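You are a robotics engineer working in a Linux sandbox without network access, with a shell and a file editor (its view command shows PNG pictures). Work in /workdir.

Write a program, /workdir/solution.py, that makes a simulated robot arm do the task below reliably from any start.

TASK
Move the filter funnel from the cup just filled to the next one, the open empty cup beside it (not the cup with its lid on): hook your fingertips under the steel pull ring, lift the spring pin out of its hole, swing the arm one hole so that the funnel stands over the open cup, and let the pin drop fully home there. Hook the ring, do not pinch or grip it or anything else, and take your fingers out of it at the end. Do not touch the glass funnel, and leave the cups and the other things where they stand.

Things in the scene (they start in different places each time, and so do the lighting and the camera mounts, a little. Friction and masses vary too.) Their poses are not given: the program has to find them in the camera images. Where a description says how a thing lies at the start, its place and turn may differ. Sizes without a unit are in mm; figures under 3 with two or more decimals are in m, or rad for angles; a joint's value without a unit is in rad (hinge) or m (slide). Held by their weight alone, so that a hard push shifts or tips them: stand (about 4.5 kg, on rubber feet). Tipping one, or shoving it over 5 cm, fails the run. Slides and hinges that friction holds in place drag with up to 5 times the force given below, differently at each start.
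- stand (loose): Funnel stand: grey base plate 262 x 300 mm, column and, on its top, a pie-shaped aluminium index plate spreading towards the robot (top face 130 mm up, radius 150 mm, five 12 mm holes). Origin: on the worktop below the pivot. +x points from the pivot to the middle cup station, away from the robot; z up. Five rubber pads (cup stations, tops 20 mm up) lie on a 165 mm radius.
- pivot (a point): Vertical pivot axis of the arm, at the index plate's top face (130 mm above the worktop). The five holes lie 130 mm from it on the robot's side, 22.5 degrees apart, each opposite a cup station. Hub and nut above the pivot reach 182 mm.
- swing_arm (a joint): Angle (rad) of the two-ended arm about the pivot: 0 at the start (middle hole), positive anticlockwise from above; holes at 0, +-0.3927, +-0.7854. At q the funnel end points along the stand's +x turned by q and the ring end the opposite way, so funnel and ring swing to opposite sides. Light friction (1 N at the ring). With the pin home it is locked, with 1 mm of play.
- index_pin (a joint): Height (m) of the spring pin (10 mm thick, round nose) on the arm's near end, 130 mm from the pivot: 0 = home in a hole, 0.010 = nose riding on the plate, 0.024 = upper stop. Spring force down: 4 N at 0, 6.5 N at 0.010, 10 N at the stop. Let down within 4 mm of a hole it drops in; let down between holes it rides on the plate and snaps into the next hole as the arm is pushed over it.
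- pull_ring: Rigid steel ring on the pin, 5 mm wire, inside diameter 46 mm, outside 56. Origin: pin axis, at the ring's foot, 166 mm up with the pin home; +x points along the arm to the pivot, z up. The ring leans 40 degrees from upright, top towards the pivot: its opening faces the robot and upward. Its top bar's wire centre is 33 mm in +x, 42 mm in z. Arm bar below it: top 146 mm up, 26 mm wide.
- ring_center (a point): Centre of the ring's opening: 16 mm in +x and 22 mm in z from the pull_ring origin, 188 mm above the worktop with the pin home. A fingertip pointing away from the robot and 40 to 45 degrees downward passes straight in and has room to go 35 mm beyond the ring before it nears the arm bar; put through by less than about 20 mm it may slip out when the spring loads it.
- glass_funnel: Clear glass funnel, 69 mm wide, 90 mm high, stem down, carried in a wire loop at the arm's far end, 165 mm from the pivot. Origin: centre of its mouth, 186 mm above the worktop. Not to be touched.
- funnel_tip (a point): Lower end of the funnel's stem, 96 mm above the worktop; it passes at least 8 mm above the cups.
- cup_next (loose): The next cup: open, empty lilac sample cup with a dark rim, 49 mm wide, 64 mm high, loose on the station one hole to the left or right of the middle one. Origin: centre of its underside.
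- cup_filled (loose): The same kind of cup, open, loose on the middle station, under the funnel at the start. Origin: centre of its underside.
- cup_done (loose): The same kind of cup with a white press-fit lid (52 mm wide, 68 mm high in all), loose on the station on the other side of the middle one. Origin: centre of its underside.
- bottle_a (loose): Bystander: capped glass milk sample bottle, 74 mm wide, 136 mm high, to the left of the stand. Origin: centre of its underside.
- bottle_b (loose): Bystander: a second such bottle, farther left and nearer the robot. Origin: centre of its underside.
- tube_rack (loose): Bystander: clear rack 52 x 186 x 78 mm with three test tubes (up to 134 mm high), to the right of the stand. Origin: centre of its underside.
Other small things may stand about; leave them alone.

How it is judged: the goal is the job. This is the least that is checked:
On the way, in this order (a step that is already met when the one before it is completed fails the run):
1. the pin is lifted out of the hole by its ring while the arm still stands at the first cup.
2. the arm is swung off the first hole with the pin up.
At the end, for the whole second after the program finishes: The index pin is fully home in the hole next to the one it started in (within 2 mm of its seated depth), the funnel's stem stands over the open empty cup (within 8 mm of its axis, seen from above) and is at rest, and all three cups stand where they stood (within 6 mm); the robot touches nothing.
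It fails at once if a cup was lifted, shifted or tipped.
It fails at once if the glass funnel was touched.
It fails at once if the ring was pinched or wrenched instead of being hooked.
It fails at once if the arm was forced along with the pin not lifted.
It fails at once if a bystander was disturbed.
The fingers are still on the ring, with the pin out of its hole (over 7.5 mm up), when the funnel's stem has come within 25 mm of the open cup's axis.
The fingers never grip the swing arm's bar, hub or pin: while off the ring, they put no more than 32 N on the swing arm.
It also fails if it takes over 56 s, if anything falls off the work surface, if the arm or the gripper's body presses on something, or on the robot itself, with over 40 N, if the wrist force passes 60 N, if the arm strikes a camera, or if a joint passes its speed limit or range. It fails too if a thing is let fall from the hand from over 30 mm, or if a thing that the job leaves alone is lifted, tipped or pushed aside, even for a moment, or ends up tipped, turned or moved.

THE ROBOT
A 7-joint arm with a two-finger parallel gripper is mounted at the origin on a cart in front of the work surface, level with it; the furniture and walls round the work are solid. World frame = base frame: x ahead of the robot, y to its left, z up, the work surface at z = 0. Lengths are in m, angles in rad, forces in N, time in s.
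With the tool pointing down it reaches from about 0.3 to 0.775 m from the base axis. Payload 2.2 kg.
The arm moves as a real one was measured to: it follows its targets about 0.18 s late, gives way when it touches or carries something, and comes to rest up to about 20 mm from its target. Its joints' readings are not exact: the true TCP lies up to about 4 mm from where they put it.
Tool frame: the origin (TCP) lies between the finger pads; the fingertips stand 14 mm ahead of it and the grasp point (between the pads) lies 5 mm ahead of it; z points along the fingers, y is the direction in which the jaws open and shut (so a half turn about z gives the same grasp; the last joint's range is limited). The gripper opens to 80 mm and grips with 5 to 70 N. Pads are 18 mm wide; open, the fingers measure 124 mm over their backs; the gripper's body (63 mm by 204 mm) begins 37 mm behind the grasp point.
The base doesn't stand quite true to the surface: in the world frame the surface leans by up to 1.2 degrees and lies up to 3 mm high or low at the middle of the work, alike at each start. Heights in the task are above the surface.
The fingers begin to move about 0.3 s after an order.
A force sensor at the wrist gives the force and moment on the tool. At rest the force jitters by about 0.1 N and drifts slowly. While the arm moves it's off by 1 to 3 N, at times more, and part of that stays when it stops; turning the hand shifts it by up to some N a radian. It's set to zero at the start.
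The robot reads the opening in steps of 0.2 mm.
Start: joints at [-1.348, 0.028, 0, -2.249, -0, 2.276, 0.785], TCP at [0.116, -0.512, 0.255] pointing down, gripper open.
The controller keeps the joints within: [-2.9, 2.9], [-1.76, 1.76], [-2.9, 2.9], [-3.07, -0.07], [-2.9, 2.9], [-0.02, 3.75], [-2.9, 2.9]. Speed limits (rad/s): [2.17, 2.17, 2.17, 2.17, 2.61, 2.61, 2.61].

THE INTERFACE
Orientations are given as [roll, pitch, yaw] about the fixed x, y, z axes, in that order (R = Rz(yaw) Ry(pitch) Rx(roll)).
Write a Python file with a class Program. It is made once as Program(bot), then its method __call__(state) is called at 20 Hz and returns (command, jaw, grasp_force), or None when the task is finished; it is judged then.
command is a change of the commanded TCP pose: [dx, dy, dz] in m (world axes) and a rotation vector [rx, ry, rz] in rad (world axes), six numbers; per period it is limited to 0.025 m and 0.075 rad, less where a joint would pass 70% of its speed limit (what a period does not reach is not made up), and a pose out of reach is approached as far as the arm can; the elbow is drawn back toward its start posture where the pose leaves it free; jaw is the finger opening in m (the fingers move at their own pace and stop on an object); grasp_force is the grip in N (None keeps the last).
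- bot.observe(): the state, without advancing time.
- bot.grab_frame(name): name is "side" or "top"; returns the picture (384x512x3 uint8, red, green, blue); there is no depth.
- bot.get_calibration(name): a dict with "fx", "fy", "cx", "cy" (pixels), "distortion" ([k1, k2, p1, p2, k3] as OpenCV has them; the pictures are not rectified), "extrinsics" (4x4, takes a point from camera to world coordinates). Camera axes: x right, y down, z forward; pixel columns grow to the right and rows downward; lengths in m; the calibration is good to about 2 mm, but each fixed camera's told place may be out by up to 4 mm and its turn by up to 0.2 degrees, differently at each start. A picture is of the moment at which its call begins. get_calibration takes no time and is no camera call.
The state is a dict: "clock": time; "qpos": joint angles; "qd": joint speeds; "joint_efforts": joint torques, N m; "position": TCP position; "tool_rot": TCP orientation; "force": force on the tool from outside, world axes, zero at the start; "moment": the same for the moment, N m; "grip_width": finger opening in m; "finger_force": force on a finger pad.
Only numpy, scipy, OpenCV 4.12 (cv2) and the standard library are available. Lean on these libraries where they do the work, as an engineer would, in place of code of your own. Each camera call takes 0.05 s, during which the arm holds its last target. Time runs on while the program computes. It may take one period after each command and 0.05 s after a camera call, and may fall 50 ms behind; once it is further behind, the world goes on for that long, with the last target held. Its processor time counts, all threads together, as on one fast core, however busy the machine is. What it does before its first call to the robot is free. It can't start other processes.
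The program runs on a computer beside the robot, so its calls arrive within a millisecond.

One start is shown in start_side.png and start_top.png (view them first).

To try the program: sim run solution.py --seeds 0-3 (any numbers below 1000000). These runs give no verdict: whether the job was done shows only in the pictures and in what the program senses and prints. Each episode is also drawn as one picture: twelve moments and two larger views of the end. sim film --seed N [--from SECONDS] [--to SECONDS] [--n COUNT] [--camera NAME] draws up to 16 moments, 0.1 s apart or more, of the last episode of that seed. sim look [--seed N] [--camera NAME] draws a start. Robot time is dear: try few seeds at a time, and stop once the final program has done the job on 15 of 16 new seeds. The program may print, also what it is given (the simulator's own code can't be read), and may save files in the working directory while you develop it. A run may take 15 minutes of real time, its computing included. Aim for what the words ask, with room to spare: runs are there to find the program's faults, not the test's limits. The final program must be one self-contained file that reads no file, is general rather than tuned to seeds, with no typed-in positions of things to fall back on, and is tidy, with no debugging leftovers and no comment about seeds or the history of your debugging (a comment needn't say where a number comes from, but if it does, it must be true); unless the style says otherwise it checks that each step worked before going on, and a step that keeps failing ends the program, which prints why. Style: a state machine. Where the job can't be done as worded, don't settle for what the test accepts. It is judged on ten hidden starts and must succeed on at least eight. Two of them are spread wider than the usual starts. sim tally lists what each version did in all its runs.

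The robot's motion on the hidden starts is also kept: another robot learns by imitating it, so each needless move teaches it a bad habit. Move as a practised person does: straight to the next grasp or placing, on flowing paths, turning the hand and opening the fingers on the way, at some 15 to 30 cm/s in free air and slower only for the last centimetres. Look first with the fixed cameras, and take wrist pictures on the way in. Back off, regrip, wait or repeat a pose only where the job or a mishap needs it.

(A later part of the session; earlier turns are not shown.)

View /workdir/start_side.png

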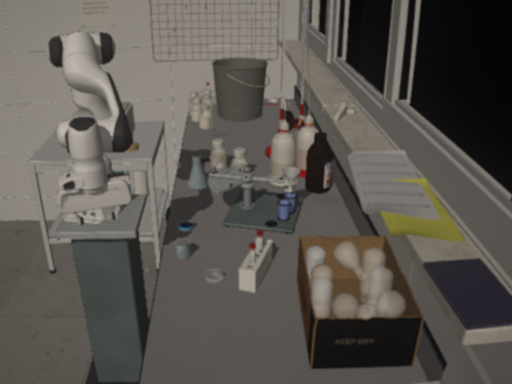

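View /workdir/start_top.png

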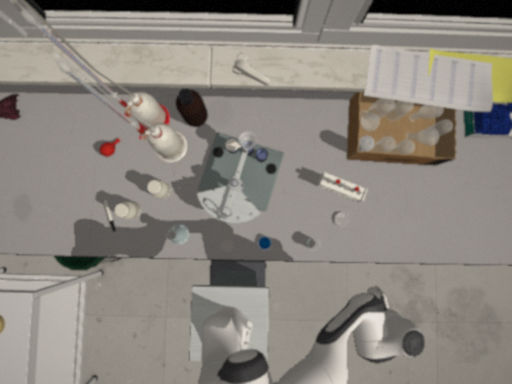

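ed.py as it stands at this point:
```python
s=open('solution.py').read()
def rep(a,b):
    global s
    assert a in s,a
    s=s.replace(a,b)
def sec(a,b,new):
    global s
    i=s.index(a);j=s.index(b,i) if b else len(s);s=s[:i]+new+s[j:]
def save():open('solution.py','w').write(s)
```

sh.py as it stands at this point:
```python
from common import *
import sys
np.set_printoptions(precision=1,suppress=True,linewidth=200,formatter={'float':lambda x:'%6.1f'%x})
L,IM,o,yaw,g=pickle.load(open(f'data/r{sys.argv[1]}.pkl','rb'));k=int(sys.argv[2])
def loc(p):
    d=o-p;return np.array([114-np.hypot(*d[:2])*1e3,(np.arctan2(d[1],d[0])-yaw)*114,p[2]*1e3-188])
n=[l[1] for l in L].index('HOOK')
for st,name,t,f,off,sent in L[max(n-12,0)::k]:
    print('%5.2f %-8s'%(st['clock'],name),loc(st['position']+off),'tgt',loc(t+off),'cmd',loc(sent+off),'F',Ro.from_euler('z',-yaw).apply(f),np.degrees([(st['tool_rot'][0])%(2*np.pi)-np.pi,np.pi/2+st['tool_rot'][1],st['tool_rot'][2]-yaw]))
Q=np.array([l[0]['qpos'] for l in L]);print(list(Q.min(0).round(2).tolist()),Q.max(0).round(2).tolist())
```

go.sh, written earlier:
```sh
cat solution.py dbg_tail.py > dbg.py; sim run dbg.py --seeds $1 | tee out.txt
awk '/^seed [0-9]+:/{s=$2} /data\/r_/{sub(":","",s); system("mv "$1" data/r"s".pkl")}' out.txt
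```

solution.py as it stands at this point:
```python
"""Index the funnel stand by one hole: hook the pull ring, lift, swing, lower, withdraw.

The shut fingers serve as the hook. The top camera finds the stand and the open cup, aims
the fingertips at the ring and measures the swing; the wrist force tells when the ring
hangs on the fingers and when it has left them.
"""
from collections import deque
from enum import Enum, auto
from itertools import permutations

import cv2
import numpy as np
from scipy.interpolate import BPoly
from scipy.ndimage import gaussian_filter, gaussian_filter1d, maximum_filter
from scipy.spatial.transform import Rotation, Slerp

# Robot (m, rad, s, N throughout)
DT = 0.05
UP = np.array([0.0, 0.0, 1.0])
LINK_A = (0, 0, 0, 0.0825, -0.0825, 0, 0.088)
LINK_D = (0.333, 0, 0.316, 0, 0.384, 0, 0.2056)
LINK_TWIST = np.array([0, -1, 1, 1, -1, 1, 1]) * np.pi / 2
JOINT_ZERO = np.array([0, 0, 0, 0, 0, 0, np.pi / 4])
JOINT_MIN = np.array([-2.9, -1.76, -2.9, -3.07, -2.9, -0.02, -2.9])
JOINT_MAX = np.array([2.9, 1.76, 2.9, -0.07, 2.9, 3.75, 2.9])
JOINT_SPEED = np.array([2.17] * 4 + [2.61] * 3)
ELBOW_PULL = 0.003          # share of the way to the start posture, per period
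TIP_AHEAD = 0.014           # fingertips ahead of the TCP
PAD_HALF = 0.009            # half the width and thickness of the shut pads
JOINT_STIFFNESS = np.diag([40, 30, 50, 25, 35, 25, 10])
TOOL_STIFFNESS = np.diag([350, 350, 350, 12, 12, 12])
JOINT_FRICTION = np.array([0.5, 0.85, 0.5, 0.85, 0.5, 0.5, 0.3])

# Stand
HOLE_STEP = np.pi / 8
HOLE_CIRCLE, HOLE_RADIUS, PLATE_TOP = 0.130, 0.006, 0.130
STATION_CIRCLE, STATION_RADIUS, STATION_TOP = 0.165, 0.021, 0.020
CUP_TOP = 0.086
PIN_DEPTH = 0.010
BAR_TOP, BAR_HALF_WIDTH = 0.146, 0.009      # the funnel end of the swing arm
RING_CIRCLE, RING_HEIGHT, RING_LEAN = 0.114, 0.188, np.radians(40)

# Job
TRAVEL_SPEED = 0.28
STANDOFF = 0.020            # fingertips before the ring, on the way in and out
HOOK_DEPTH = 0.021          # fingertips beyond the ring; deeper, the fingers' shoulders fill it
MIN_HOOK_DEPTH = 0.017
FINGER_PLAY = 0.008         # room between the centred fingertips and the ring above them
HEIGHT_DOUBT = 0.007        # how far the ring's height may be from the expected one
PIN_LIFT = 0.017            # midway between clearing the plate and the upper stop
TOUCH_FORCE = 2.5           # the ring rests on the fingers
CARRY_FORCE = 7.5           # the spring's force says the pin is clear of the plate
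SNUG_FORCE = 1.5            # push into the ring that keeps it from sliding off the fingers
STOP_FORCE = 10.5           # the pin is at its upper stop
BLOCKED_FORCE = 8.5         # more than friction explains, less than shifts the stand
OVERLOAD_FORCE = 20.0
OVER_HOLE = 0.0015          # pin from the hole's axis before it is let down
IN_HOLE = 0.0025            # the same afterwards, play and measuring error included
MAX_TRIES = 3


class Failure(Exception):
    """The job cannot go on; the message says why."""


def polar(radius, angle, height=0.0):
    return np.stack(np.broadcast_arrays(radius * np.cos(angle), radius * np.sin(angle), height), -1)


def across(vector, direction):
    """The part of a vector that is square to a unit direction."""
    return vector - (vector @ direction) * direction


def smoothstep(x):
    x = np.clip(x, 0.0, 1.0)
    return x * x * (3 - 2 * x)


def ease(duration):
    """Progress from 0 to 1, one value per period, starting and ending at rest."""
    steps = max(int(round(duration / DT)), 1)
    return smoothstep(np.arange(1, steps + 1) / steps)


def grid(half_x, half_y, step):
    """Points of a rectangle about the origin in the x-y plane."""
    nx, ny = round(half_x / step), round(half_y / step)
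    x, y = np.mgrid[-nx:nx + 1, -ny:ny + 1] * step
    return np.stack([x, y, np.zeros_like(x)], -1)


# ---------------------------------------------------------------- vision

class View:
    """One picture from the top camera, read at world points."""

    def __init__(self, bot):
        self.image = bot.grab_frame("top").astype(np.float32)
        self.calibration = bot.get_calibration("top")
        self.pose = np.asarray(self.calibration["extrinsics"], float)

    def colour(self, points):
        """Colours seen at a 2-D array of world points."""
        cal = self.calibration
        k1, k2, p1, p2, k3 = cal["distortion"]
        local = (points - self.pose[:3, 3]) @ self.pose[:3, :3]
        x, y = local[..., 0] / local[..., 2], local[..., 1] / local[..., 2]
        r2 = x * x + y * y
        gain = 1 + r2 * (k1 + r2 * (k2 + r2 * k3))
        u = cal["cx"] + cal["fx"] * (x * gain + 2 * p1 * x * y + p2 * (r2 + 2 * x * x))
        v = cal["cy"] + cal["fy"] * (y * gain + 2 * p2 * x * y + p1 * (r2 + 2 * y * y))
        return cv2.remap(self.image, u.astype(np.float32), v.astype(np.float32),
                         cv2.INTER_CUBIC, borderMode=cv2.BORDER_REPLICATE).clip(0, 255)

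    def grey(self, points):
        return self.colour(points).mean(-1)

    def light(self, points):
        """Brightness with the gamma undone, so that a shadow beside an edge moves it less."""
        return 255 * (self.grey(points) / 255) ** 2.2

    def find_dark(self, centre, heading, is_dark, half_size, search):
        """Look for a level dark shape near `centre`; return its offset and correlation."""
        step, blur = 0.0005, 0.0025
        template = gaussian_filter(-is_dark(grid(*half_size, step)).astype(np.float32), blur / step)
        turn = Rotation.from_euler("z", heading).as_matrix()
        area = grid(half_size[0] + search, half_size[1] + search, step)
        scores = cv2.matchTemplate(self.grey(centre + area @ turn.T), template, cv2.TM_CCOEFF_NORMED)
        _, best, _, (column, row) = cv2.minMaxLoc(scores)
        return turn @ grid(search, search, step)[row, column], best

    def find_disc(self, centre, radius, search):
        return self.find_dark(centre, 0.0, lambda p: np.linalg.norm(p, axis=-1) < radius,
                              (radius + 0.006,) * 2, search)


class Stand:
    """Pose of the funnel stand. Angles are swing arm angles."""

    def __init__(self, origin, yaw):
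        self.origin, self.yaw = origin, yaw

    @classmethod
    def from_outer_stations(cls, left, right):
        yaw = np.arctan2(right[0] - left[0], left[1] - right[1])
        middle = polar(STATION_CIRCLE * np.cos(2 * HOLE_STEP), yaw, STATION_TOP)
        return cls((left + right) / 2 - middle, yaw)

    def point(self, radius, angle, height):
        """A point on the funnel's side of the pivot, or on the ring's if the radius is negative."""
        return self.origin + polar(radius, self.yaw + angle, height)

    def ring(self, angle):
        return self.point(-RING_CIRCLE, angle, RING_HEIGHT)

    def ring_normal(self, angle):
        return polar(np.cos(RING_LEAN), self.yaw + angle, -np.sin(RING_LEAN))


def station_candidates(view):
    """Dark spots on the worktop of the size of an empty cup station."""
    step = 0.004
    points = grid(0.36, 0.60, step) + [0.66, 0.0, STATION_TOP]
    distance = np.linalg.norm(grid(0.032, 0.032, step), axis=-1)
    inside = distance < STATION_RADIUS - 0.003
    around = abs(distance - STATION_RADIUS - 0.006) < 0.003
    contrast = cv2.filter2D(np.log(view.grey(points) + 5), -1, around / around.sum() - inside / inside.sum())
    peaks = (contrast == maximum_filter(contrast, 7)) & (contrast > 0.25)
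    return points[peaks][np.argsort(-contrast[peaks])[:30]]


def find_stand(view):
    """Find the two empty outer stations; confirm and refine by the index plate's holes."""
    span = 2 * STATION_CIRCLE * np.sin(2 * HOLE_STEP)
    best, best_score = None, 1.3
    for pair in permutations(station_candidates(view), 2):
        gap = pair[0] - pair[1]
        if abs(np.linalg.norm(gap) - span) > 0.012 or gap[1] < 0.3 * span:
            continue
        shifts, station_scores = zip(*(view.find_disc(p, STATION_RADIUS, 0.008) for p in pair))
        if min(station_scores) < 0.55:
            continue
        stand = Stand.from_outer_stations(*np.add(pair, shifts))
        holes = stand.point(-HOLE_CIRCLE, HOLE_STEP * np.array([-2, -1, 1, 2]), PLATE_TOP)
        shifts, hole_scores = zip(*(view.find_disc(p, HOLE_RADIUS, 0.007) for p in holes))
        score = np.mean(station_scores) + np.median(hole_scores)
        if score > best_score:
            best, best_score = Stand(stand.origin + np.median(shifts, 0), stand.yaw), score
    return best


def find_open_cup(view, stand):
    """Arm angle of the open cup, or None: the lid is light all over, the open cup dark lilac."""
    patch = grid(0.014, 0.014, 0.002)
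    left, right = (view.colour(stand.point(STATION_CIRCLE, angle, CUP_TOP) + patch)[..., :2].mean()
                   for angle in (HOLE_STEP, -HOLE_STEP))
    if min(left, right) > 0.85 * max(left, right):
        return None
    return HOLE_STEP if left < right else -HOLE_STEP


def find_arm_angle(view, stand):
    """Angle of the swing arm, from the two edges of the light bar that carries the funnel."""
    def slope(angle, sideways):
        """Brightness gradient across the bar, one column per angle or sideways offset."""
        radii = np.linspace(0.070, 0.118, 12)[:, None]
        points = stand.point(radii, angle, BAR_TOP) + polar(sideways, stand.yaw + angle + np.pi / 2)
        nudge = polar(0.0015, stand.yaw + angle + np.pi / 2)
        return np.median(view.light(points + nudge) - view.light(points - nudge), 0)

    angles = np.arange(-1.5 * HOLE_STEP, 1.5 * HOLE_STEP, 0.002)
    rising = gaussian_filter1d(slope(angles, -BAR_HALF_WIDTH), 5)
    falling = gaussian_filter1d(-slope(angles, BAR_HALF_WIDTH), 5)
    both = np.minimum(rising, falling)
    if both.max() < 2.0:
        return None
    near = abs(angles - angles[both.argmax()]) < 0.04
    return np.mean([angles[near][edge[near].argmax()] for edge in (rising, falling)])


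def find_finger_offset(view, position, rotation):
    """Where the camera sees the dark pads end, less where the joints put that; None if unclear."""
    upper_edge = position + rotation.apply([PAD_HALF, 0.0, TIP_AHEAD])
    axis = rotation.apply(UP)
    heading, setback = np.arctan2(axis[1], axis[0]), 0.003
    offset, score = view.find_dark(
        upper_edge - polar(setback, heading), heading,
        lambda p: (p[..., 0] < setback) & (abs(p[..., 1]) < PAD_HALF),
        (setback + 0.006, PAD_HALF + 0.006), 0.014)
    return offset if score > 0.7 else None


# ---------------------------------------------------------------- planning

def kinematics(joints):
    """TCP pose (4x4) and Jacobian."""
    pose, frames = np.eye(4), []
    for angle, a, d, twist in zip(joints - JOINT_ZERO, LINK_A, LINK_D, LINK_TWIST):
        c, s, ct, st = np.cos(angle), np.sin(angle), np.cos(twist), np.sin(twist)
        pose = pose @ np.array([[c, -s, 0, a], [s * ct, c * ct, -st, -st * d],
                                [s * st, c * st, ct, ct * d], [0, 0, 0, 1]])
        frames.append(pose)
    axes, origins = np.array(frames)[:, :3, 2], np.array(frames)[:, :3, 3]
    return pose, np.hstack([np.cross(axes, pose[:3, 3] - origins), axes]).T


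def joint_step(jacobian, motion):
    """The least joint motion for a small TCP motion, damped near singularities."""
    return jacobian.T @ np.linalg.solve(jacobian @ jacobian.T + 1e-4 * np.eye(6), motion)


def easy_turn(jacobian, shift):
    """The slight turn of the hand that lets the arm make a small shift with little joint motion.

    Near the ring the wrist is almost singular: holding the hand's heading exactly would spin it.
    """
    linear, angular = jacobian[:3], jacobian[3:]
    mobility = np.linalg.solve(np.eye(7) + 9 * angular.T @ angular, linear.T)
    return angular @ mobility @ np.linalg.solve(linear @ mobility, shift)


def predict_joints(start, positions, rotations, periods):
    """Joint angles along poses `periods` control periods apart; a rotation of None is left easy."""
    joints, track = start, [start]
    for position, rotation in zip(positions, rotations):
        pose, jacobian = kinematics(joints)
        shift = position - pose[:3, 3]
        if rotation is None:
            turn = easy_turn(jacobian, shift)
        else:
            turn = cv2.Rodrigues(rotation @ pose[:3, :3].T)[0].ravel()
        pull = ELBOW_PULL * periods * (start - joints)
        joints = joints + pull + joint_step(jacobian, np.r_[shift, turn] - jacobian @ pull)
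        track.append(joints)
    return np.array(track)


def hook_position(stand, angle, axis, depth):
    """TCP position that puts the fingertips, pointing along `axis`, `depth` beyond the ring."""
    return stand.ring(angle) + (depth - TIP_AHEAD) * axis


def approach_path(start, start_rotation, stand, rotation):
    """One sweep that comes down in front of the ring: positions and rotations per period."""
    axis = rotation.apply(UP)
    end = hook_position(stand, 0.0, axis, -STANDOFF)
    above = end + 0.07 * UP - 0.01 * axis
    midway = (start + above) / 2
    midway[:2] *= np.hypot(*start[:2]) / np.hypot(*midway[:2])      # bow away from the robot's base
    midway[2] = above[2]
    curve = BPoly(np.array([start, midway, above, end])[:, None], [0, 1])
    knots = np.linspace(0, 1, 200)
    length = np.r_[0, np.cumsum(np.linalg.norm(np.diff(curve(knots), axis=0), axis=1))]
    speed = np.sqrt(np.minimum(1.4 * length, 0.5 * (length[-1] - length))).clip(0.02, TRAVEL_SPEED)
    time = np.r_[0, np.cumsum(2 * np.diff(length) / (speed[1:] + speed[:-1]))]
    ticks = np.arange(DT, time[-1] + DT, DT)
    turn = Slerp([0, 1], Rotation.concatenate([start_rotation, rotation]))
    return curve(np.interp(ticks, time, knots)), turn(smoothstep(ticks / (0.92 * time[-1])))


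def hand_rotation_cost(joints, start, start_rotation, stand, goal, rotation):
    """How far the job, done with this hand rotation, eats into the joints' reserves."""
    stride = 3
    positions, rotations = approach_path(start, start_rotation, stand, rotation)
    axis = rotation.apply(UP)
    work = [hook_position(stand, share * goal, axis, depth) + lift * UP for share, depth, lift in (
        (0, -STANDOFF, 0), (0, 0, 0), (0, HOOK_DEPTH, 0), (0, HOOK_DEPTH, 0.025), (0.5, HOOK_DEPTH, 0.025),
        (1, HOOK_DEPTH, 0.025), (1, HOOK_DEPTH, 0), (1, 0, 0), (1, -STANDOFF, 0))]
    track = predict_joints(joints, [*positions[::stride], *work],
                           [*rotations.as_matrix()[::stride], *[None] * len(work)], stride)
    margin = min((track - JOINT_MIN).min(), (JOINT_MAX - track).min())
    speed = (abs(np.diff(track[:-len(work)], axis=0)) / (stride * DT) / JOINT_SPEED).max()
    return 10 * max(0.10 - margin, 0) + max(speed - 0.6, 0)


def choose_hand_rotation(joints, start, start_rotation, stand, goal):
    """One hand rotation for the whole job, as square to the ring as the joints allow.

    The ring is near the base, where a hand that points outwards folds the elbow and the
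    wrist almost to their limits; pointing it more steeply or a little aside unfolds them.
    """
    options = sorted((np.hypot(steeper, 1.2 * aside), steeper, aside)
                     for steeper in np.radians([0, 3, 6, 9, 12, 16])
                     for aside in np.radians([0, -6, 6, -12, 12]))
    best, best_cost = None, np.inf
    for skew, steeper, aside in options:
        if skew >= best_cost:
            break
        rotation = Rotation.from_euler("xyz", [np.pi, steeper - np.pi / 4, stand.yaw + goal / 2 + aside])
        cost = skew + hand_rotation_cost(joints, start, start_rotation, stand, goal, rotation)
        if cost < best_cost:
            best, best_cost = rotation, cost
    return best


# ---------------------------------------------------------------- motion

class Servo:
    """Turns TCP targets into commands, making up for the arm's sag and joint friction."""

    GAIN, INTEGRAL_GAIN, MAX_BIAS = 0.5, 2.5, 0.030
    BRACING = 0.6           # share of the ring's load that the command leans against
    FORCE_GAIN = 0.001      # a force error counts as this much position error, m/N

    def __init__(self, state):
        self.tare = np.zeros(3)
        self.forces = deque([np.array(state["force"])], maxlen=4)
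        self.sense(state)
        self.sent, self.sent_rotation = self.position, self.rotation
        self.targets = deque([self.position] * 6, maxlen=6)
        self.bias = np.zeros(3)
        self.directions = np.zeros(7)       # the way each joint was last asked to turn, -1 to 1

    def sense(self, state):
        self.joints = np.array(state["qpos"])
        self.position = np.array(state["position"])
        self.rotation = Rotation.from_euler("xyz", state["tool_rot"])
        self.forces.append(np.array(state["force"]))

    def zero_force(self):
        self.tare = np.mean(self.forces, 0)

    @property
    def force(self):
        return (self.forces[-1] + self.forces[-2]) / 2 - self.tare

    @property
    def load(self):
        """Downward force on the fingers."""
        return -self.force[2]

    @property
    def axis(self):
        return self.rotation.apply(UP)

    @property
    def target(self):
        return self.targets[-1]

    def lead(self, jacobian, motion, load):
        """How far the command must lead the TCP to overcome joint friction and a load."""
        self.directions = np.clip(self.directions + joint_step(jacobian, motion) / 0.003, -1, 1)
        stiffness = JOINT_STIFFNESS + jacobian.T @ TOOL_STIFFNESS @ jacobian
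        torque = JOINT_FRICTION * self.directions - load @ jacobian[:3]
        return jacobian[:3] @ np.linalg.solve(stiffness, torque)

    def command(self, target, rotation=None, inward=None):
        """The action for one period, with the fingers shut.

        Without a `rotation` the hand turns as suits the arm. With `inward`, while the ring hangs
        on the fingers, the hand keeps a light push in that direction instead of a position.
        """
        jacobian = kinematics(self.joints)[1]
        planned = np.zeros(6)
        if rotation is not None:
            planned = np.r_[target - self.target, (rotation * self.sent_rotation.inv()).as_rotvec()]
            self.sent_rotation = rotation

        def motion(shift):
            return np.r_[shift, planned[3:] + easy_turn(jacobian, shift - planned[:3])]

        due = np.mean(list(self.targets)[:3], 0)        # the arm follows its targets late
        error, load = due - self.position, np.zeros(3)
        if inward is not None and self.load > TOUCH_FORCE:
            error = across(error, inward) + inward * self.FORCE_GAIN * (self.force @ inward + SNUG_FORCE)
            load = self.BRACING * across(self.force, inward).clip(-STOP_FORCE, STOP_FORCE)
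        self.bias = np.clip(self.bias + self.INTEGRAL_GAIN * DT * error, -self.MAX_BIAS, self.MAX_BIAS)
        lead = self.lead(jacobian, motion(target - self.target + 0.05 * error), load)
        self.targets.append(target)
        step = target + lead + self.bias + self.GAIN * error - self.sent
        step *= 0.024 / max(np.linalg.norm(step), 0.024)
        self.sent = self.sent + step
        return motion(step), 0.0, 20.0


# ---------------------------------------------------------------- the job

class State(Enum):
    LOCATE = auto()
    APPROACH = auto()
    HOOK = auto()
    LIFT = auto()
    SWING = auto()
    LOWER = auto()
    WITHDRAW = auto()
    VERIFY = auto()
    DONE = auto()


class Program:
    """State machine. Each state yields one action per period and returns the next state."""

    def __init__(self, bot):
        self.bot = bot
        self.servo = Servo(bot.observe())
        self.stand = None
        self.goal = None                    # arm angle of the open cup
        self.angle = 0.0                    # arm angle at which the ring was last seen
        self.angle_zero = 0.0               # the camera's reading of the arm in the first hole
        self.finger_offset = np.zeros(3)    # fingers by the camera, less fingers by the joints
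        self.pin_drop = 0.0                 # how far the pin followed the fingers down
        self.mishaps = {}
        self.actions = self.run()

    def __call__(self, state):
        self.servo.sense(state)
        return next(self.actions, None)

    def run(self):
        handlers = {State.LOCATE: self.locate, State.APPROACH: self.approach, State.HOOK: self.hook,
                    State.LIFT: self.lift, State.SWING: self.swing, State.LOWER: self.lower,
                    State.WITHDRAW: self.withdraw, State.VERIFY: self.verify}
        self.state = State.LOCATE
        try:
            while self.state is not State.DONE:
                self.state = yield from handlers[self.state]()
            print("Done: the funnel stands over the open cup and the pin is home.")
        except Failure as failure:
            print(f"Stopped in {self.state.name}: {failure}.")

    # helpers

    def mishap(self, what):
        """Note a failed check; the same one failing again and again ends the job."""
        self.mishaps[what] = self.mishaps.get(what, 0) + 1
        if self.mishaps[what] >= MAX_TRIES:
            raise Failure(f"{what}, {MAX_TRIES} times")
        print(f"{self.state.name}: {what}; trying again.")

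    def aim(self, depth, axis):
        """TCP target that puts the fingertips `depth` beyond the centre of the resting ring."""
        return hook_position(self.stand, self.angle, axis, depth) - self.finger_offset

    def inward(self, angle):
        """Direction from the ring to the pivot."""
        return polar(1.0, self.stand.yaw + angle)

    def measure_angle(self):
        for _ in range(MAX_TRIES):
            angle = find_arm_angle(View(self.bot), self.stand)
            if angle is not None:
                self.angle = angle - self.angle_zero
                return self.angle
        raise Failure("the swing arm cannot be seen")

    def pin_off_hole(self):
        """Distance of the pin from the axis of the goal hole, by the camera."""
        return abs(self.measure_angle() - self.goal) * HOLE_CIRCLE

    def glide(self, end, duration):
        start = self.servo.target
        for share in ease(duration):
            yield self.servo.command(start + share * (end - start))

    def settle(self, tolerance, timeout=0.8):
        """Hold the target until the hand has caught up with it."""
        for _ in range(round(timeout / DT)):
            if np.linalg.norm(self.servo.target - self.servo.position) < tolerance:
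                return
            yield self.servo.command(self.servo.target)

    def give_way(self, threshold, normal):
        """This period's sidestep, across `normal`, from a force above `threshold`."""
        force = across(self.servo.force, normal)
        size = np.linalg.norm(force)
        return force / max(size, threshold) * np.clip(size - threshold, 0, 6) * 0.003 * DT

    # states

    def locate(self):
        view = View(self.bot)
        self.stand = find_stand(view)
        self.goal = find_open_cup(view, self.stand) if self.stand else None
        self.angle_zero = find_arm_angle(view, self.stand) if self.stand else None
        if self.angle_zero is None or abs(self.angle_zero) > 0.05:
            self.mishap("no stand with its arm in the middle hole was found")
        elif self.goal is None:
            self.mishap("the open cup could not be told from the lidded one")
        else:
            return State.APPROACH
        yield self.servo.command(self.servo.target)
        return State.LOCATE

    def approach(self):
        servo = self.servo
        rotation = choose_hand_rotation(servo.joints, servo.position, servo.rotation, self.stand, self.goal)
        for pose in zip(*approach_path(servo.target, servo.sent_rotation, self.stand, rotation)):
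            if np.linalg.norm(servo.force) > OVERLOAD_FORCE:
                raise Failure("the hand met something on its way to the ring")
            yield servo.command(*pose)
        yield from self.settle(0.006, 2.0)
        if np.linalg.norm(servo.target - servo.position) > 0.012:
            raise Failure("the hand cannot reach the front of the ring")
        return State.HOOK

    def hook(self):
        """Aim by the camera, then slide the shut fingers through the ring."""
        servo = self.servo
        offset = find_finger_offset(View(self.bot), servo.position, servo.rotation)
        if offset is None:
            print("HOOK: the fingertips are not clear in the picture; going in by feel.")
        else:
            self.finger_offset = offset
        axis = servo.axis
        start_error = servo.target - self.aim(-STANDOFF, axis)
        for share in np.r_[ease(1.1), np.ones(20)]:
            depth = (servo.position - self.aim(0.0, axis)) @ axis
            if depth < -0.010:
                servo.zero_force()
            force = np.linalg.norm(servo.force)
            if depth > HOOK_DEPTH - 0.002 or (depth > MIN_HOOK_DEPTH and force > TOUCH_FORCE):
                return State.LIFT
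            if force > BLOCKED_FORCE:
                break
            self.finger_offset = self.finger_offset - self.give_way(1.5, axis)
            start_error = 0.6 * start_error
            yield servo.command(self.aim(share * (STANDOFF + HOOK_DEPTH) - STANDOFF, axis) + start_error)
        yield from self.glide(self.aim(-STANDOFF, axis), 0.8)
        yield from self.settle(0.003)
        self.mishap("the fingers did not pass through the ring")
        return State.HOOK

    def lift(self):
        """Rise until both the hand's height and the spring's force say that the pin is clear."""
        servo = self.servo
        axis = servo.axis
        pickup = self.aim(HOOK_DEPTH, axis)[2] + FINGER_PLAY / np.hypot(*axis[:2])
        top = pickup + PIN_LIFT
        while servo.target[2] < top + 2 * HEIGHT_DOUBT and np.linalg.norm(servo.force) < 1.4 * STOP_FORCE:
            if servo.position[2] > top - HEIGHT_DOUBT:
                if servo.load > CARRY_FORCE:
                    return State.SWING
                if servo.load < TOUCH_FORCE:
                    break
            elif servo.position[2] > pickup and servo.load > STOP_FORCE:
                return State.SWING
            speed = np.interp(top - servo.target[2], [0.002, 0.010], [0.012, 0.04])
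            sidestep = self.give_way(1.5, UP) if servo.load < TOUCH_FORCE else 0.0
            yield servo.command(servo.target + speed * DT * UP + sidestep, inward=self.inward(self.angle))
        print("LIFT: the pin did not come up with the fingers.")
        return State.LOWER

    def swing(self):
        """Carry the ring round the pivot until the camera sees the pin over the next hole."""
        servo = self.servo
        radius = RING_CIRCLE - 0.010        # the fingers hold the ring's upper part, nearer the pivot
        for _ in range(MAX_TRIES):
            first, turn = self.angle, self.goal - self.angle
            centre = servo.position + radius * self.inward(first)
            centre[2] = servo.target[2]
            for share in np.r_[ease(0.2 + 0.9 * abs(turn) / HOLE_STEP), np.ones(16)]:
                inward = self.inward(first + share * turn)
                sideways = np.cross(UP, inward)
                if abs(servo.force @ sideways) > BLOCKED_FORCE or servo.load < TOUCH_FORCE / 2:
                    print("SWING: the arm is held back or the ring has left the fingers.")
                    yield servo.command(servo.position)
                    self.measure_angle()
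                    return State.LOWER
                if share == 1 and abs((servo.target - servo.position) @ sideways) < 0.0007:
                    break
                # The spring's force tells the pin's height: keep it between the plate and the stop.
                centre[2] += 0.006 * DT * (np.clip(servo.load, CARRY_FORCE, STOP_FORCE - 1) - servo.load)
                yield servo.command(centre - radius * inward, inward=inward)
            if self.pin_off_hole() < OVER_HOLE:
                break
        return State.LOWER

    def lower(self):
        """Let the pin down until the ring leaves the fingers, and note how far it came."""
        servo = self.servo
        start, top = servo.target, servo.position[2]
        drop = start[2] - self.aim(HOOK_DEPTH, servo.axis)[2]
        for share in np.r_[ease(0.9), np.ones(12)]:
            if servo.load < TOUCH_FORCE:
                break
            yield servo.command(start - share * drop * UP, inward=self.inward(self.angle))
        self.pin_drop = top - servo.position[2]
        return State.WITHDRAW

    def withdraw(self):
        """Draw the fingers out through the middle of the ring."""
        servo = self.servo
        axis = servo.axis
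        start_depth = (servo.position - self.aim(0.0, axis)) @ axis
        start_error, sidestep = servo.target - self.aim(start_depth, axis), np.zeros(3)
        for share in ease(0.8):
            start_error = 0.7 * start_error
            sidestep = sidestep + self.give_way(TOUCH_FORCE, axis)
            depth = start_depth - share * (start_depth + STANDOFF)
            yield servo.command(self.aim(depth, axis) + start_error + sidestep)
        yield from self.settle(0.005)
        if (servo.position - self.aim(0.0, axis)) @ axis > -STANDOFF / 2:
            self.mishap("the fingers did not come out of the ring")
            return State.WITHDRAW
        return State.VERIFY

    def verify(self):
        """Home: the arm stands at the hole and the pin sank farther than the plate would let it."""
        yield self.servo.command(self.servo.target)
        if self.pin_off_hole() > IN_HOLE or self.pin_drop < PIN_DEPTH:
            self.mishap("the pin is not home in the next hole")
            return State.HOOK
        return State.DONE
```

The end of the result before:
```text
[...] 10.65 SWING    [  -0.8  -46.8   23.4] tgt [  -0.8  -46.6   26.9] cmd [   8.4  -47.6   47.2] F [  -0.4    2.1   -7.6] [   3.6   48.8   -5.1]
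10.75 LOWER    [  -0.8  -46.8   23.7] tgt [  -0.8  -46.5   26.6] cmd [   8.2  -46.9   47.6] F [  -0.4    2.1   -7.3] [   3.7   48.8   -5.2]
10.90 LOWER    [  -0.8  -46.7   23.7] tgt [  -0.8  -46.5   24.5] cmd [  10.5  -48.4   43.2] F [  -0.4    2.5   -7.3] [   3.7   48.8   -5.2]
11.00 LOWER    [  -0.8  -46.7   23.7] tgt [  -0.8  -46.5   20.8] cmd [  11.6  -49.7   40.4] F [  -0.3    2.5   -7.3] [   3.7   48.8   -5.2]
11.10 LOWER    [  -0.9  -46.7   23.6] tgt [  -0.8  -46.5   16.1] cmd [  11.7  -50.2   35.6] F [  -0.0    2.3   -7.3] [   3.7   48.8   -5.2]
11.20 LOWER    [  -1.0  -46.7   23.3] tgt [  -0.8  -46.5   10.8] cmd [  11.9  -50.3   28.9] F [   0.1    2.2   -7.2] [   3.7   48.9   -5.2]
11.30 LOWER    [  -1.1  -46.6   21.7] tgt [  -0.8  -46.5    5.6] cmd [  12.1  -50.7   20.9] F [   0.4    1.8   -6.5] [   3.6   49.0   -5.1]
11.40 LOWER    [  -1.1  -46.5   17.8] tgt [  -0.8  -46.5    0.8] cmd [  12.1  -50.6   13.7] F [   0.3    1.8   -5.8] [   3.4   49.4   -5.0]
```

```bash
cd /workdir; python3 - <<'E'
from ed import *
rep("SNUG_FORCE = 1.5            # push into the ring that keeps it from sliding off the fingers","SNUG_FORCE = (2.5, 5.0)     # push into the ring that keeps it from sliding off the fingers")
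rep("""            error = across(error, inward) + inward * self.FORCE_GAIN * (self.force @ inward + SNUG_FORCE)
""","""            bounds = self.FORCE_GAIN * (self.force @ inward + np.array(SNUG_FORCE))
            error = across(error, inward) + inward * np.clip(error @ inward, *bounds)
""")
rep("the hand keeps a light push in that direction instead of a position.","the push in that direction is kept snug, whatever the target says.")
rep("        radius = RING_CIRCLE - 0.010        # the fingers hold the ring's upper part, nearer the pivot\n","")
rep("servo.position + radius *","servo.position + RING_CIRCLE *");rep("centre - radius * inward","centre - RING_CIRCLE * inward")
save()
E
bash go.sh 0-2; python3 sh.py 0 2 | sed -n 19,66p;python3 sh.py 1 2 | sed -n 6,66p
```

```text
seed 0: ran (10.0 s, 0.15 s of it while the program computed)
  peaks (forces smoothed over 0.04 s; joint_speed as a share of its limit): {'wrist_N': 9.17, 'joint_speed': 0.33}
  printed:
    finger [-2.9 -1.4  0. ] 0.93
    SWING arm mm 53.0 off goal 2.0
    SWING arm mm 52.0 off goal 0.9
    VERIFY arm mm 50.2 off goal -0.9
    Done: the funnel stands over the open cup and the pin is home.
    [('APPROACH', 0.0), ('HOOK', 2.8), ('LIFT', 4.0), ('SWING', 4.9), ('LOWER', 7.0), ('WITHDRAW', 7.8), ('VERIFY', 8.6), ('DONE', 8.7)]
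    data/r_1b2c3e26.pkl drop 14.2
seed 1: ran (14.67 s, 0.12 s of it while the program computed)
  peaks (forces smoothed over 0.04 s; joint_speed as a share of its limit): {'wrist_N': 9.84, 'joint_speed': 0.66}
  printed:
    finger [-2.4  6.1  0. ] 0.93
    SWING: the arm is held back or the ring has left the fingers.
    SWING arm mm 27.6 off goal -23.5
    VERIFY arm mm 27.4 off goal -23.6
    VERIFY: the pin is not home in the next hole; trying again.
    finger [-5.   4.7  0. ] 0.96
    SWING arm mm 48.6 off goal -2.4
    SWING arm mm 52.1 off goal 1.1
    VERIFY arm mm 49.4 off goal -1.7
    Done: the funnel stands over the open cup and the pin is home.
    [('APPROACH', 0.0), ('HOOK', 2.8), ('LIFT', 4.0), ('SWING', 5.4), ('WITHDRAW', 6.3), ('VERIFY', 7.2), ('HOOK', 7.2), ('LIFT', 8.5), ('SWING', 9.9), ('LOWER', 11.8), ('WITHDRAW', 12.4), ('VERIFY', 13.3), ('DONE', 13.3)]
    data/r_1b4e467e.pkl drop 11.8
seed 2: ran (16.6 s, 0.2 s of it while the program computed)
  peaks (forces smoothed over 0.04 s; joint_speed as a share of its limit): {'wrist_N': 10.85, 'joint_speed': 0.49}
  printed:
    finger [ 0.2 -2.1  0. ] 0.94
    SWING arm mm 49.0 off goal -2.0
    SWING arm mm 53.3 off goal 2.2
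    SWING arm mm 53.4 off goal 2.4
    VERIFY arm mm 53.0 off goal 2.0
    VERIFY: the pin is not home in the next hole; trying again.
    finger [-1.  -0.6  0. ] 0.93
    SWING arm mm 52.7 off goal 1.6
    SWING arm mm 52.5 off goal 1.5
    VERIFY arm mm 52.8 off goal 1.7
    Done: the funnel stands over the open cup and the pin is home.
    [('APPROACH', 0.0), ('HOOK', 2.9), ('LIFT', 4.1), ('SWING', 5.2), ('LOWER', 8.8), ('WITHDRAW', 9.4), ('VERIFY', 10.2), ('HOOK', 10.2), ('LIFT', 11.6), ('SWING', 12.6), ('LOWER', 13.8), ('WITHDRAW', 14.3), ('VERIFY', 15.2), ('DONE', 15.2)]
    data/r_1a64cdd8.pkl drop 11.8
seed 0 drawn, picture: /workdir/pics/film_20_0.png
seed 1 drawn, picture: /workdir/pics/film_20_1.png
seed 2 drawn, picture: /workdir/pics/film_20_2.png
3 run
 4.05 LIFT     [   4.5    1.6   -5.6] tgt [   4.6    0.4   -1.3] cmd [   7.2   -0.5    4.9] F [  -0.6    0.5   -0.0] [   0.9   49.8   -5.8]
 4.15 LIFT     [   5.0    1.4   -5.7] tgt [   4.6    0.4    2.7] cmd [   3.8   -0.6    8.7] F [  -0.8    0.5   -0.2] [   0.8   49.7   -5.7]
 4.25 LIFT     [   5.3    1.0   -4.5] tgt [   4.6    0.4    6.7] cmd [   3.1   -0.7   13.4] F [  -0.4    0.4   -0.7] [   0.7   49.6   -5.6]
 4.35 LIFT     [   5.9    0.6   -2.1] tgt [   4.6    0.4   10.7] cmd [   2.4   -0.6   18.8] F [  -0.6    0.3   -2.2] [   0.7   49.3   -5.5]
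 4.45 LIFT     [   5.7    0.6    0.6] tgt [   4.6    0.4   14.7] cmd [   5.5   -0.2   28.4] F [  -0.9    0.4   -3.7] [   0.6   49.0   -5.4]
 4.55 LIFT     [   5.4    0.8    4.2] tgt [   4.6    0.4   18.2] cmd [   5.8   -0.5   33.8] F [  -1.2    0.4   -4.2] [   0.6   48.7   -5.4]
 4.65 LIFT     [   5.3    0.8    7.8] tgt [   4.6    0.4   20.5] cmd [   6.7   -0.8   39.6] F [  -1.2    0.3   -6.1] [   0.8   48.9   -5.4]
 4.75 LIFT     [   5.3    0.8   12.0] tgt [   4.6    0.4   22.1] cmd [   7.0   -1.7   42.8] F [  -1.5   -0.2   -6.7] [   0.9   49.0   -5.5]
 4.85 LIFT     [   5.2    0.6   15.9] tgt [   4.6    0.4   23.3] cmd [   7.7   -2.0   45.8] F [  -1.3   -0.4   -8.0] [   1.1   49.1   -5.6]
 4.95 SWING    [   4.9    0.4   18.8] tgt [   5.0   -0.5   23.3] cmd [  10.7   -3.8   46.2] F [  -1.1   -0.3   -8.4] [   1.2   49.1   -5.6]
 5.05 SWING    [   4.8   -0.0   20.7] tgt [   5.0   -3.5   23.3] cmd [  11.3   -8.6   46.8] F [  -1.6   -0.3   -8.7] [   1.3   49.2   -5.6]
 5.15 SWING    [   4.9   -1.6   21.7] tgt [   5.0   -8.0   23.3] cmd [  11.9  -15.3   46.1] F [  -2.5   -1.3   -8.2] [   1.3   49.1   -5.4]
 5.25 SWING    [   4.9   -2.4   21.8] tgt [   5.0  -13.5   23.3] cmd [  14.2  -25.2   45.0] F [  -3.0   -3.0   -8.0] [   1.3   49.1   -5.4]
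 5.35 SWING    [   4.7   -4.7   21.7] tgt [   5.0  -19.7   23.3] cmd [  16.2  -34.3   43.1] F [  -1.8   -3.2   -7.9] [   1.5   49.2   -5.4]
 5.45 SWING    [   4.3   -9.7   21.8] tgt [   5.0  -26.0   23.3] cmd [  16.4  -42.4   42.6] F [  -2.1   -3.3   -8.1] [   1.7   49.2   -5.3]
 5.55 SWING    [   3.9  -16.1   22.4] tgt [   5.0  -32.2   23.3] cmd [  15.6  -49.3   42.3] F [  -2.8   -3.2   -7.7] [   1.9   49.1   -5.1]
 5.65 SWING    [   3.1  -22.8   22.9] tgt [   4.9  -37.7   23.3] cmd [  15.7  -55.3   42.1] F [  -3.8   -2.7   -7.6] [   2.2   49.0   -4.8]
 5.75 SWING    [   2.0  -29.5   23.1] tgt [   4.9  -42.2   23.3] cmd [  15.6  -59.9   41.9] F [  -4.1   -2.3   -7.3] [   2.4   49.0   -4.5]
 5.85 SWING    [   1.1  -35.3   22.8] tgt [   4.8  -45.2   23.4] cmd [  15.3  -62.7   42.5] F [  -4.8   -1.5   -7.6] [   2.6   49.0   -4.2]
 5.95 SWING    [   0.4  -40.3   22.4] tgt [   4.8  -46.3   23.5] cmd [  15.1  -63.9   42.6] F [  -4.9   -1.5   -7.2] [   2.7   49.1   -4.0]
 6.05 SWING    [  -0.1  -44.2   22.1] tgt [   4.8  -46.3   23.7] cmd [  14.7  -62.3   44.0] F [  -5.4   -0.5   -7.3] [   2.9   49.1   -3.9]
 6.20 SWING    [  -0.7  -47.4   22.3] tgt [  -0.3  -45.1   23.7] cmd [   2.0  -52.5   49.3] F [  -5.1   -0.3   -7.6] [   3.1   49.0   -3.8]
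 6.30 SWING    [  -1.0  -47.7   22.3] tgt [  -0.3  -44.2   23.7] cmd [   3.5  -50.7   49.7] F [  -4.1   -0.8   -7.7] [   3.2   49.0   -4.0]
 6.40 SWING    [  -1.2  -47.8   23.0] tgt [  -0.3  -44.0   23.7] cmd [   4.9  -48.2   49.8] F [  -3.2   -0.1   -8.0] [   3.3   49.0   -4.2]
 6.50 SWING    [  -1.2  -47.5   23.7] tgt [  -0.3  -44.0   23.7] cmd [   4.8  -45.5   49.3] F [  -3.4    1.1   -8.0] [   3.3   48.9   -4.2]
 6.60 SWING    [  -1.2  -47.3   23.9] tgt [  -0.3  -44.0   23.7] cmd [   5.3  -43.1   49.1] F [  -3.1    1.9   -8.1] [   3.3   48.9   -4.2]
 6.70 SWING    [  -1.2  -47.0   23.9] tgt [  -0.3  -44.0   23.7] cmd [   5.8  -40.6   48.9] F [  -2.5    3.0   -8.1] [   3.3   48.9   -4.2]
 6.80 SWING    [  -1.0  -46.5   23.9] tgt [  -0.3  -44.0   23.7] cmd [   6.0  -39.6   48.6] F [  -2.8    3.5   -7.9] [   3.3   48.9   -4.3]
 6.90 SWING    [  -0.8  -45.1   23.8] tgt [  -0.3  -44.0   23.7] cmd [   5.9  -39.9   48.0] F [  -3.0    3.5   -7.4] [   3.2   48.9   -4.4]
 7.05 LOWER    [  -0.5  -43.1   23.7] tgt [  -0.3  -44.0   22.7] cmd [   7.9  -42.8   44.2] F [  -3.1    3.1   -7.5] [   3.2   49.0   -4.6]
 7.15 LOWER    [  -0.5  -42.8   23.6] tgt [  -0.3  -44.0   20.1] cmd [  10.6  -45.3   39.2] F [  -3.0    3.1   -7.7] [   3.2   49.0   -4.6]
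 7.25 LOWER    [  -0.6  -42.9   23.6] tgt [  -0.3  -44.0   16.2] cmd [  12.5  -47.5   35.4] F [  -2.9    2.5   -7.7] [   3.2   49.0   -4.6]
 7.35 LOWER    [  -0.8  -42.9   22.8] tgt [  -0.3  -44.0   11.6] cmd [  14.8  -49.4   29.6] F [  -2.0    2.1   -7.2] [   3.2   49.1   -4.5]
 7.45 LOWER    [  -1.2  -42.8   20.5] tgt [  -0.3  -44.0    6.8] cmd [  14.9  -49.7   22.9] F [  -1.4    1.9   -6.5] [   3.1   49.3   -4.5]
 7.55 LOWER    [  -1.2  -42.8   16.8] tgt [  -0.3  -44.0    2.2] cmd [  14.7  -50.1   16.3] F [  -1.8    2.0   -5.6] [   2.9   49.7   -4.4]
 7.65 LOWER    [  -0.9  -42.8   12.3] tgt [  -0.3  -44.0   -1.6] cmd [  14.3  -51.3   10.6] F [  -2.9    1.7   -4.7] [   2.8   50.0   -4.3]
 7.75 WITHDRAW [  -0.1  -43.2    9.6] tgt [  -2.0  -43.9   -0.3] cmd [   1.7  -45.6   10.2] F [  -4.8    1.8   -0.3] [   2.5   49.8   -4.2]
 7.85 WITHDRAW [   0.3  -43.7    8.2] tgt [  -5.0  -43.3    4.5] cmd [  -1.8  -45.3   11.7] F [  -3.3    1.5    1.0] [   2.4   49.4   -4.2]
 7.95 WITHDRAW [   0.0  -44.4    8.0] tgt [  -8.0  -42.5    8.9] cmd [  -5.2  -44.3   12.9] F [  -1.2    0.9   -0.1] [   2.3   49.1   -4.1]
 8.05 WITHDRAW [  -0.6  -44.5    8.2] tgt [ -11.1  -41.5   13.1] cmd [  -9.8  -42.6   17.1] F [  -0.5    0.4   -0.2] [   2.3   48.9   -4.1]
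 8.15 WITHDRAW [  -1.4  -44.3    8.1] tgt [ -14.3  -40.5   17.2] cmd [ -15.0  -41.0   23.0] F [   0.3    0.3   -0.1] [   2.2   48.8   -4.0]
 8.25 WITHDRAW [  -3.1  -43.7    8.7] tgt [ -17.1  -39.6   20.9] cmd [ -20.1  -39.6   28.9] F [   0.4   -0.1   -0.4] [   2.1   48.7   -3.9]
 8.35 WITHDRAW [  -6.1  -42.8   11.9] tgt [ -19.4  -38.9   23.8] cmd [ -24.2  -38.4   33.0] F [   0.5   -0.4   -0.4] [   2.2   48.4   -3.8]
 8.45 WITHDRAW [ -10.0  -41.9   17.7] tgt [ -20.7  -38.5   25.4] cmd [ -26.5  -37.6   34.2] F [   0.0   -0.1   -0.1] [   2.3   48.0   -3.8]
 8.55 WITHDRAW [ -14.4  -40.6   23.7] tgt [ -20.9  -38.5   25.7] cmd [ -27.0  -37.4   32.8] F [   0.3    0.2   -0.3] [   2.5   47.5   -3.9]
 8.65 DONE     [ -18.3  -39.3   27.7] tgt [ -20.9  -38.5   25.7] cmd [ -26.8  -37.4   31.8] F [   0.3   -0.5   -0.4] [   2.7   47.2   -4.0]
[-1.35, -0.33, 0.0, -2.87, -0.0, 2.28, 0.67] [-0.16, 0.15, 0.21, -2.25, 0.35, 3.6, 0.79]
 2.73 APPROACH [ -26.6    8.8   31.7] tgt [ -23.7    3.9   24.0] cmd [ -14.2    5.5   23.4] F [  -1.8    4.6    1.9] [   1.1   46.3    9.6]
 2.83 HOOK     [ -26.3    1.2   25.4] tgt [ -24.5    0.8   24.1] cmd [ -16.0    3.6   24.5] F [  -0.1    0.2   -0.1] [   1.1   46.7    9.9]
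 2.98 HOOK     [ -24.5   -1.6   21.6] tgt [ -22.1    2.6   23.1] cmd [ -15.2    7.7   24.9] F [  -0.1    0.2   -0.2] [   1.2   47.1   10.2]
 3.08 HOOK     [ -23.6   -0.2   22.6] tgt [ -19.5    2.9   20.8] cmd [ -13.1    7.3   22.3] F [   0.1    0.0    0.1] [   1.0   47.0   10.1]
 3.17 HOOK     [ -22.9    3.1   24.2] tgt [ -16.4    2.7   17.6] cmd [  -9.2    5.6   18.1] F [   0.1   -0.2    0.1] [   0.9   46.7    9.9]
 3.27 HOOK     [ -21.9    4.9   24.2] tgt [ -12.9    2.3   13.8] cmd [  -4.3    3.1   13.0] F [   0.0   -0.0   -0.1] [   0.9   46.5    9.9]
 3.38 HOOK     [ -19.8    4.3   22.1] tgt [  -9.1    1.7    9.8] cmd [   0.4    1.9    8.0] F [  -0.3    0.0    0.0] [   1.1   46.7    9.9]
 3.48 HOOK     [ -16.1    1.9   18.3] tgt [  -5.4    1.0    5.8] cmd [   4.5    2.0    3.4] F [   0.4    0.2    0.1] [   1.5   47.0   10.0]
 3.58 HOOK     [ -11.6   -0.4   13.5] tgt [  -1.9    0.4    2.0] cmd [   7.8    2.7   -0.4] F [  -0.1    0.4   -0.5] [   1.8   47.4   10.0]
 3.67 HOOK     [  -7.1   -1.5    8.3] tgt [   1.1   -0.2   -1.2] cmd [  10.4    3.0   -3.3] F [   0.3    0.1   -0.9] [   2.2   47.9   10.0]
 3.77 HOOK     [  -3.1   -1.2    3.4] tgt [   3.3   -0.7   -3.6] cmd [  12.3    2.6   -5.2] F [   0.7    0.5   -0.8] [   2.4   48.3   10.0]
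 3.88 HOOK     [   0.1   -0.4   -0.7] tgt [   4.5   -1.0   -4.9] cmd [  13.4    1.7   -6.1] F [   0.3    0.1   -0.8] [   2.6   48.6    9.9]
 3.98 HOOK     [   2.6    0.1   -3.8] tgt [   4.7   -1.0   -5.1] cmd [  13.2    0.9   -5.6] F [   0.0   -0.1   -0.7] [   2.7   48.8    9.9]
 4.08 LIFT     [   4.3   -0.1   -5.6] tgt [   4.7   -1.0   -1.1] cmd [   6.1   -1.4    5.0] F [  -0.9    0.4    0.4] [   2.8   49.0    9.8]
 4.17 LIFT     [   4.9   -0.9   -5.5] tgt [   4.7   -1.0    2.9] cmd [   3.7   -1.6    8.8] F [  -1.0    0.5    0.5] [   2.7   49.0    9.9]
 4.28 LIFT     [   5.2   -0.9   -4.4] tgt [   4.7   -1.0    6.9] cmd [   3.5   -1.6   13.4] F [  -0.8    0.6   -1.4] [   2.7   48.8   10.0]
 4.38 LIFT     [   5.6   -1.1   -2.3] tgt [   4.7   -1.0   10.9] cmd [   3.1   -1.5   19.1] F [  -0.5    0.7   -1.1] [   2.5   48.6   10.1]
 4.47 LIFT     [   6.2   -1.1    1.6] tgt [   4.7   -1.0   14.9] cmd [   2.4   -1.5   23.9] F [  -0.8    0.2   -1.9] [   2.3   48.1   10.3]
 4.58 LIFT     [   5.9   -1.4    5.6] tgt [   4.7   -1.0   18.2] cmd [   2.2   -1.3   28.1] F [   0.1    0.8   -2.0] [   2.1   47.7   10.5]
 4.67 LIFT     [   4.8   -1.9    9.3] tgt [   4.7   -1.0   20.5] cmd [   6.2    0.3   35.7] F [  -0.1    0.6   -4.2] [   1.7   47.4   10.7]
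 4.78 LIFT     [   3.6   -2.0   11.9] tgt [   4.7   -1.0   22.0] cmd [   6.4    1.4   39.7] F [  -1.0    1.1   -4.9] [   1.4   47.2   11.1]
 4.88 LIFT     [   3.6   -1.6   15.2] tgt [   4.7   -1.0   23.2] cmd [   6.7    2.1   42.6] F [  -1.5    1.6   -5.7] [   1.1   47.2   11.3]
 4.97 LIFT     [   3.5   -1.4   17.9] tgt [   4.7   -1.0   24.4] cmd [   7.4    1.8   45.0] F [  -1.9    1.3   -6.5] [   1.0   47.1   11.4]
 5.08 LIFT     [   3.4   -1.1   20.2] tgt [   4.7   -1.0   25.6] cmd [   7.9    1.9   46.9] F [  -2.0    1.5   -6.9] [   0.9   47.0   11.4]
 5.17 LIFT     [   3.2   -1.1   21.8] tgt [   4.7   -1.0   26.8] cmd [   8.3    2.2   48.5] F [  -2.0    1.6   -7.0] [   0.8   47.0   11.4]
 5.28 LIFT     [   3.1   -1.3   22.9] tgt [   4.7   -1.0   28.0] cmd [   8.9    2.8   50.6] F [  -2.0    1.9   -7.3] [   0.7   46.9   11.4]
 5.38 SWING    [   3.1   -1.2   24.0] tgt [   3.1   -0.9   28.6] cmd [   7.6    3.4   52.1] F [  -2.5    1.9   -7.6] [   0.7   46.9   11.5]
 5.47 SWING    [   3.1   -1.0   25.0] tgt [   3.2    1.2   28.6] cmd [  10.2    8.1   52.0] F [  -2.6    1.9   -7.9] [   0.6   46.9   11.5]
 5.58 SWING    [   2.9   -0.5   26.0] tgt [   3.2    4.9   28.6] cmd [  14.5   16.3   50.5] F [  -2.3    2.3   -8.0] [   0.5   46.9   11.5]
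 5.67 SWING    [   2.5    1.5   26.3] tgt [   3.2    9.8   28.6] cmd [  16.6   23.1   49.2] F [  -1.6    2.7   -8.1] [   0.3   46.9   11.6]
 5.78 SWING    [   2.0    4.8   26.8] tgt [   3.3   15.6   28.6] cmd [  16.0   30.4   49.2] F [  -2.0    3.7   -7.7] [  -0.0   47.0   11.8]
 5.88 SWING    [   2.1    7.8   27.9] tgt [   3.3   21.9   28.6] cmd [  15.1   39.0   49.1] F [  -2.9    4.1   -7.8] [  -0.4   47.0   12.1]
 5.97 SWING    [   2.0   10.8   28.6] tgt [   3.3   28.1   28.6] cmd [  13.9   49.3   49.5] F [  -3.5    5.2   -8.2] [  -0.7   46.9   12.3]
 6.08 SWING    [   1.6   15.9   29.0] tgt [   3.3   33.9   28.7] cmd [  13.0   57.0   48.5] F [  -4.5    4.9   -7.3] [  -0.9   46.9   12.4]
 6.17 SWING    [  -0.0   25.8   30.4] tgt [   3.3   38.9   30.1] cmd [  11.6   59.2   45.6] F [  -6.3    4.0   -4.0] [  -1.3   46.8   12.0]
 6.28 SWING    [   1.0   36.4   36.3] tgt [   1.0   36.4   36.3] cmd [   5.8   35.3   47.1] F [  -3.3    1.9   -0.8] [  -1.7   46.0   11.6]
 6.42 WITHDRAW [   4.7   45.3   43.5] tgt [  -8.6   29.2   27.2] cmd [  -6.5   24.2   30.6] F [  -0.1   -0.3   -0.0] [  -2.2   45.0   11.5]
 6.53 WITHDRAW [   4.1   41.9   40.8] tgt [ -14.0   26.0   23.3] cmd [ -12.2   22.8   27.1] F [   1.3   -0.5    0.4] [  -1.9   45.3   11.6]
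 6.62 WITHDRAW [  -1.5   34.8   32.1] tgt [ -17.3   24.5   22.1] cmd [ -16.7   21.6   29.0] F [   0.3    0.1    0.8] [  -0.8   46.2   10.6]
 6.72 WITHDRAW [  -8.3   29.7   24.0] tgt [ -19.6   23.8   22.1] cmd [ -20.3   20.7   30.1] F [  -0.3   -0.3   -0.5] [  -0.0   47.1   10.1]
 6.83 WITHDRAW [ -13.1   26.6   20.4] tgt [ -21.3   23.4   22.7] cmd [ -22.6   20.7   32.0] F [  -0.1    0.3   -1.1] [   0.3   47.5    9.8]
 6.92 WITHDRAW [ -16.1   24.8   20.9] tgt [ -22.6   23.2   23.5] cmd [ -24.4   21.0   32.8] F [   0.4    0.3   -0.7] [   0.4   47.5    9.8]
 7.03 WITHDRAW [ -18.2   24.0   23.4] tgt [ -23.4   23.1   24.1] cmd [ -25.9   21.3   32.3] F [   0.4    0.3   -0.2] [   0.2   47.2    9.9]
 7.12 WITHDRAW [ -20.3   23.9   25.8] tgt [ -23.8   23.0   24.3] cmd [ -26.5   21.0   31.0] F [   0.2    0.1    0.1] [   0.1   46.9    9.8]
 7.22 HOOK     [ -25.3   24.7   26.8] tgt [ -25.1   23.6   24.3] cmd [ -21.8   23.1   27.1] F [  -0.1   -0.1   -0.3] [   0.0   46.8    9.7]
 7.42 HOOK     [ -27.4   24.4   25.8] tgt [ -22.6   23.4   23.2] cmd [ -14.3   23.8   24.5] F [  -0.1   -0.1    0.1] [   0.1   46.9    9.5]
 7.53 HOOK     [ -26.2   23.1   25.8] tgt [ -19.8   23.4   20.8] cmd [ -11.3   23.6   21.7] F [  -0.0   -0.1    0.1] [   0.2   46.9    9.8]
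 7.62 HOOK     [ -23.8   21.4   25.5] tgt [ -16.6   23.5   17.6] cmd [  -7.8   24.4   17.9] F [   0.0    0.2   -0.1] [   0.3   46.9   10.1]
 7.72 HOOK     [ -21.0   20.4   24.2] tgt [ -13.1   23.6   13.9] cmd [  -4.4   25.9   13.4] F [   0.3   -0.1    0.1] [   0.5   46.9   10.1]
 7.83 HOOK     [ -18.0   20.1   21.6] tgt [  -9.2   23.7    9.8] cmd [  -0.8   27.2    8.6] F [  -0.2    0.3    0.3] [   0.7   47.1   10.0]
 7.92 HOOK     [ -14.7   20.6   17.8] tgt [  -5.5   23.8    5.8] cmd [   3.0   28.0    4.2] F [  -0.1   -0.3   -0.3] [   1.0   47.4   10.0]
 8.03 HOOK     [ -11.1   21.5   13.2] tgt [  -1.9   24.0    2.0] cmd [   6.5   28.5    0.3] F [   0.2    0.1   -0.1] [   1.3   47.7    9.9]
 8.12 HOOK     [  -7.4   22.4    8.2] tgt [   1.1   24.1   -1.2] cmd [   9.6   28.7   -2.7] F [   0.0    0.1   -0.3] [   1.6   48.0    9.8]
 8.22 HOOK     [  -3.6   23.2    3.7] tgt [   3.4   24.2   -3.6] cmd [  11.8   28.8   -4.8] F [   0.1   -0.2   -0.3] [   1.9   48.3    9.7]
 8.32 HOOK     [  -0.1   24.0    0.1] tgt [   4.6   24.3   -4.9] cmd [  12.8   28.5   -6.1] F [  -0.3   -0.4   -0.1] [   2.1   48.6    9.7]
 8.43 HOOK     [   2.6   24.9   -2.2] tgt [   4.8   24.3   -5.1] cmd [  12.8   27.9   -6.5] F [  -0.9   -1.0    1.6] [   2.2   48.7    9.6]
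 8.53 LIFT     [   3.9   25.8   -3.2] tgt [   4.6   24.3   -3.1] cmd [   8.0   23.4    1.1] F [  -2.7   -0.5    2.8] [   2.2   48.7    9.6]
 8.62 LIFT     [   3.9   25.9   -3.3] tgt [   3.9   24.1    0.9] cmd [   4.4   21.2    4.4] F [  -3.7   -0.2    4.0] [   2.2   48.7    9.5]
 8.72 LIFT     [   3.9   25.8   -2.9] tgt [   3.3   24.1    4.9] cmd [   3.7   21.0    8.3] F [  -3.5   -0.5    1.8] [   2.2   48.7    9.5]
 8.82 LIFT     [   4.0   25.7   -2.2] tgt [   3.1   24.1    8.9] cmd [   3.4   20.7   13.6] F [  -1.2   -1.0   -0.2] [   2.1   48.6    9.6]
 8.93 LIFT     [   5.0   25.3   -0.0] tgt [   3.1   24.1   12.9] cmd [   2.3   20.6   19.2] F [  -0.3   -0.4   -0.8] [   2.0   48.4    9.8]
```

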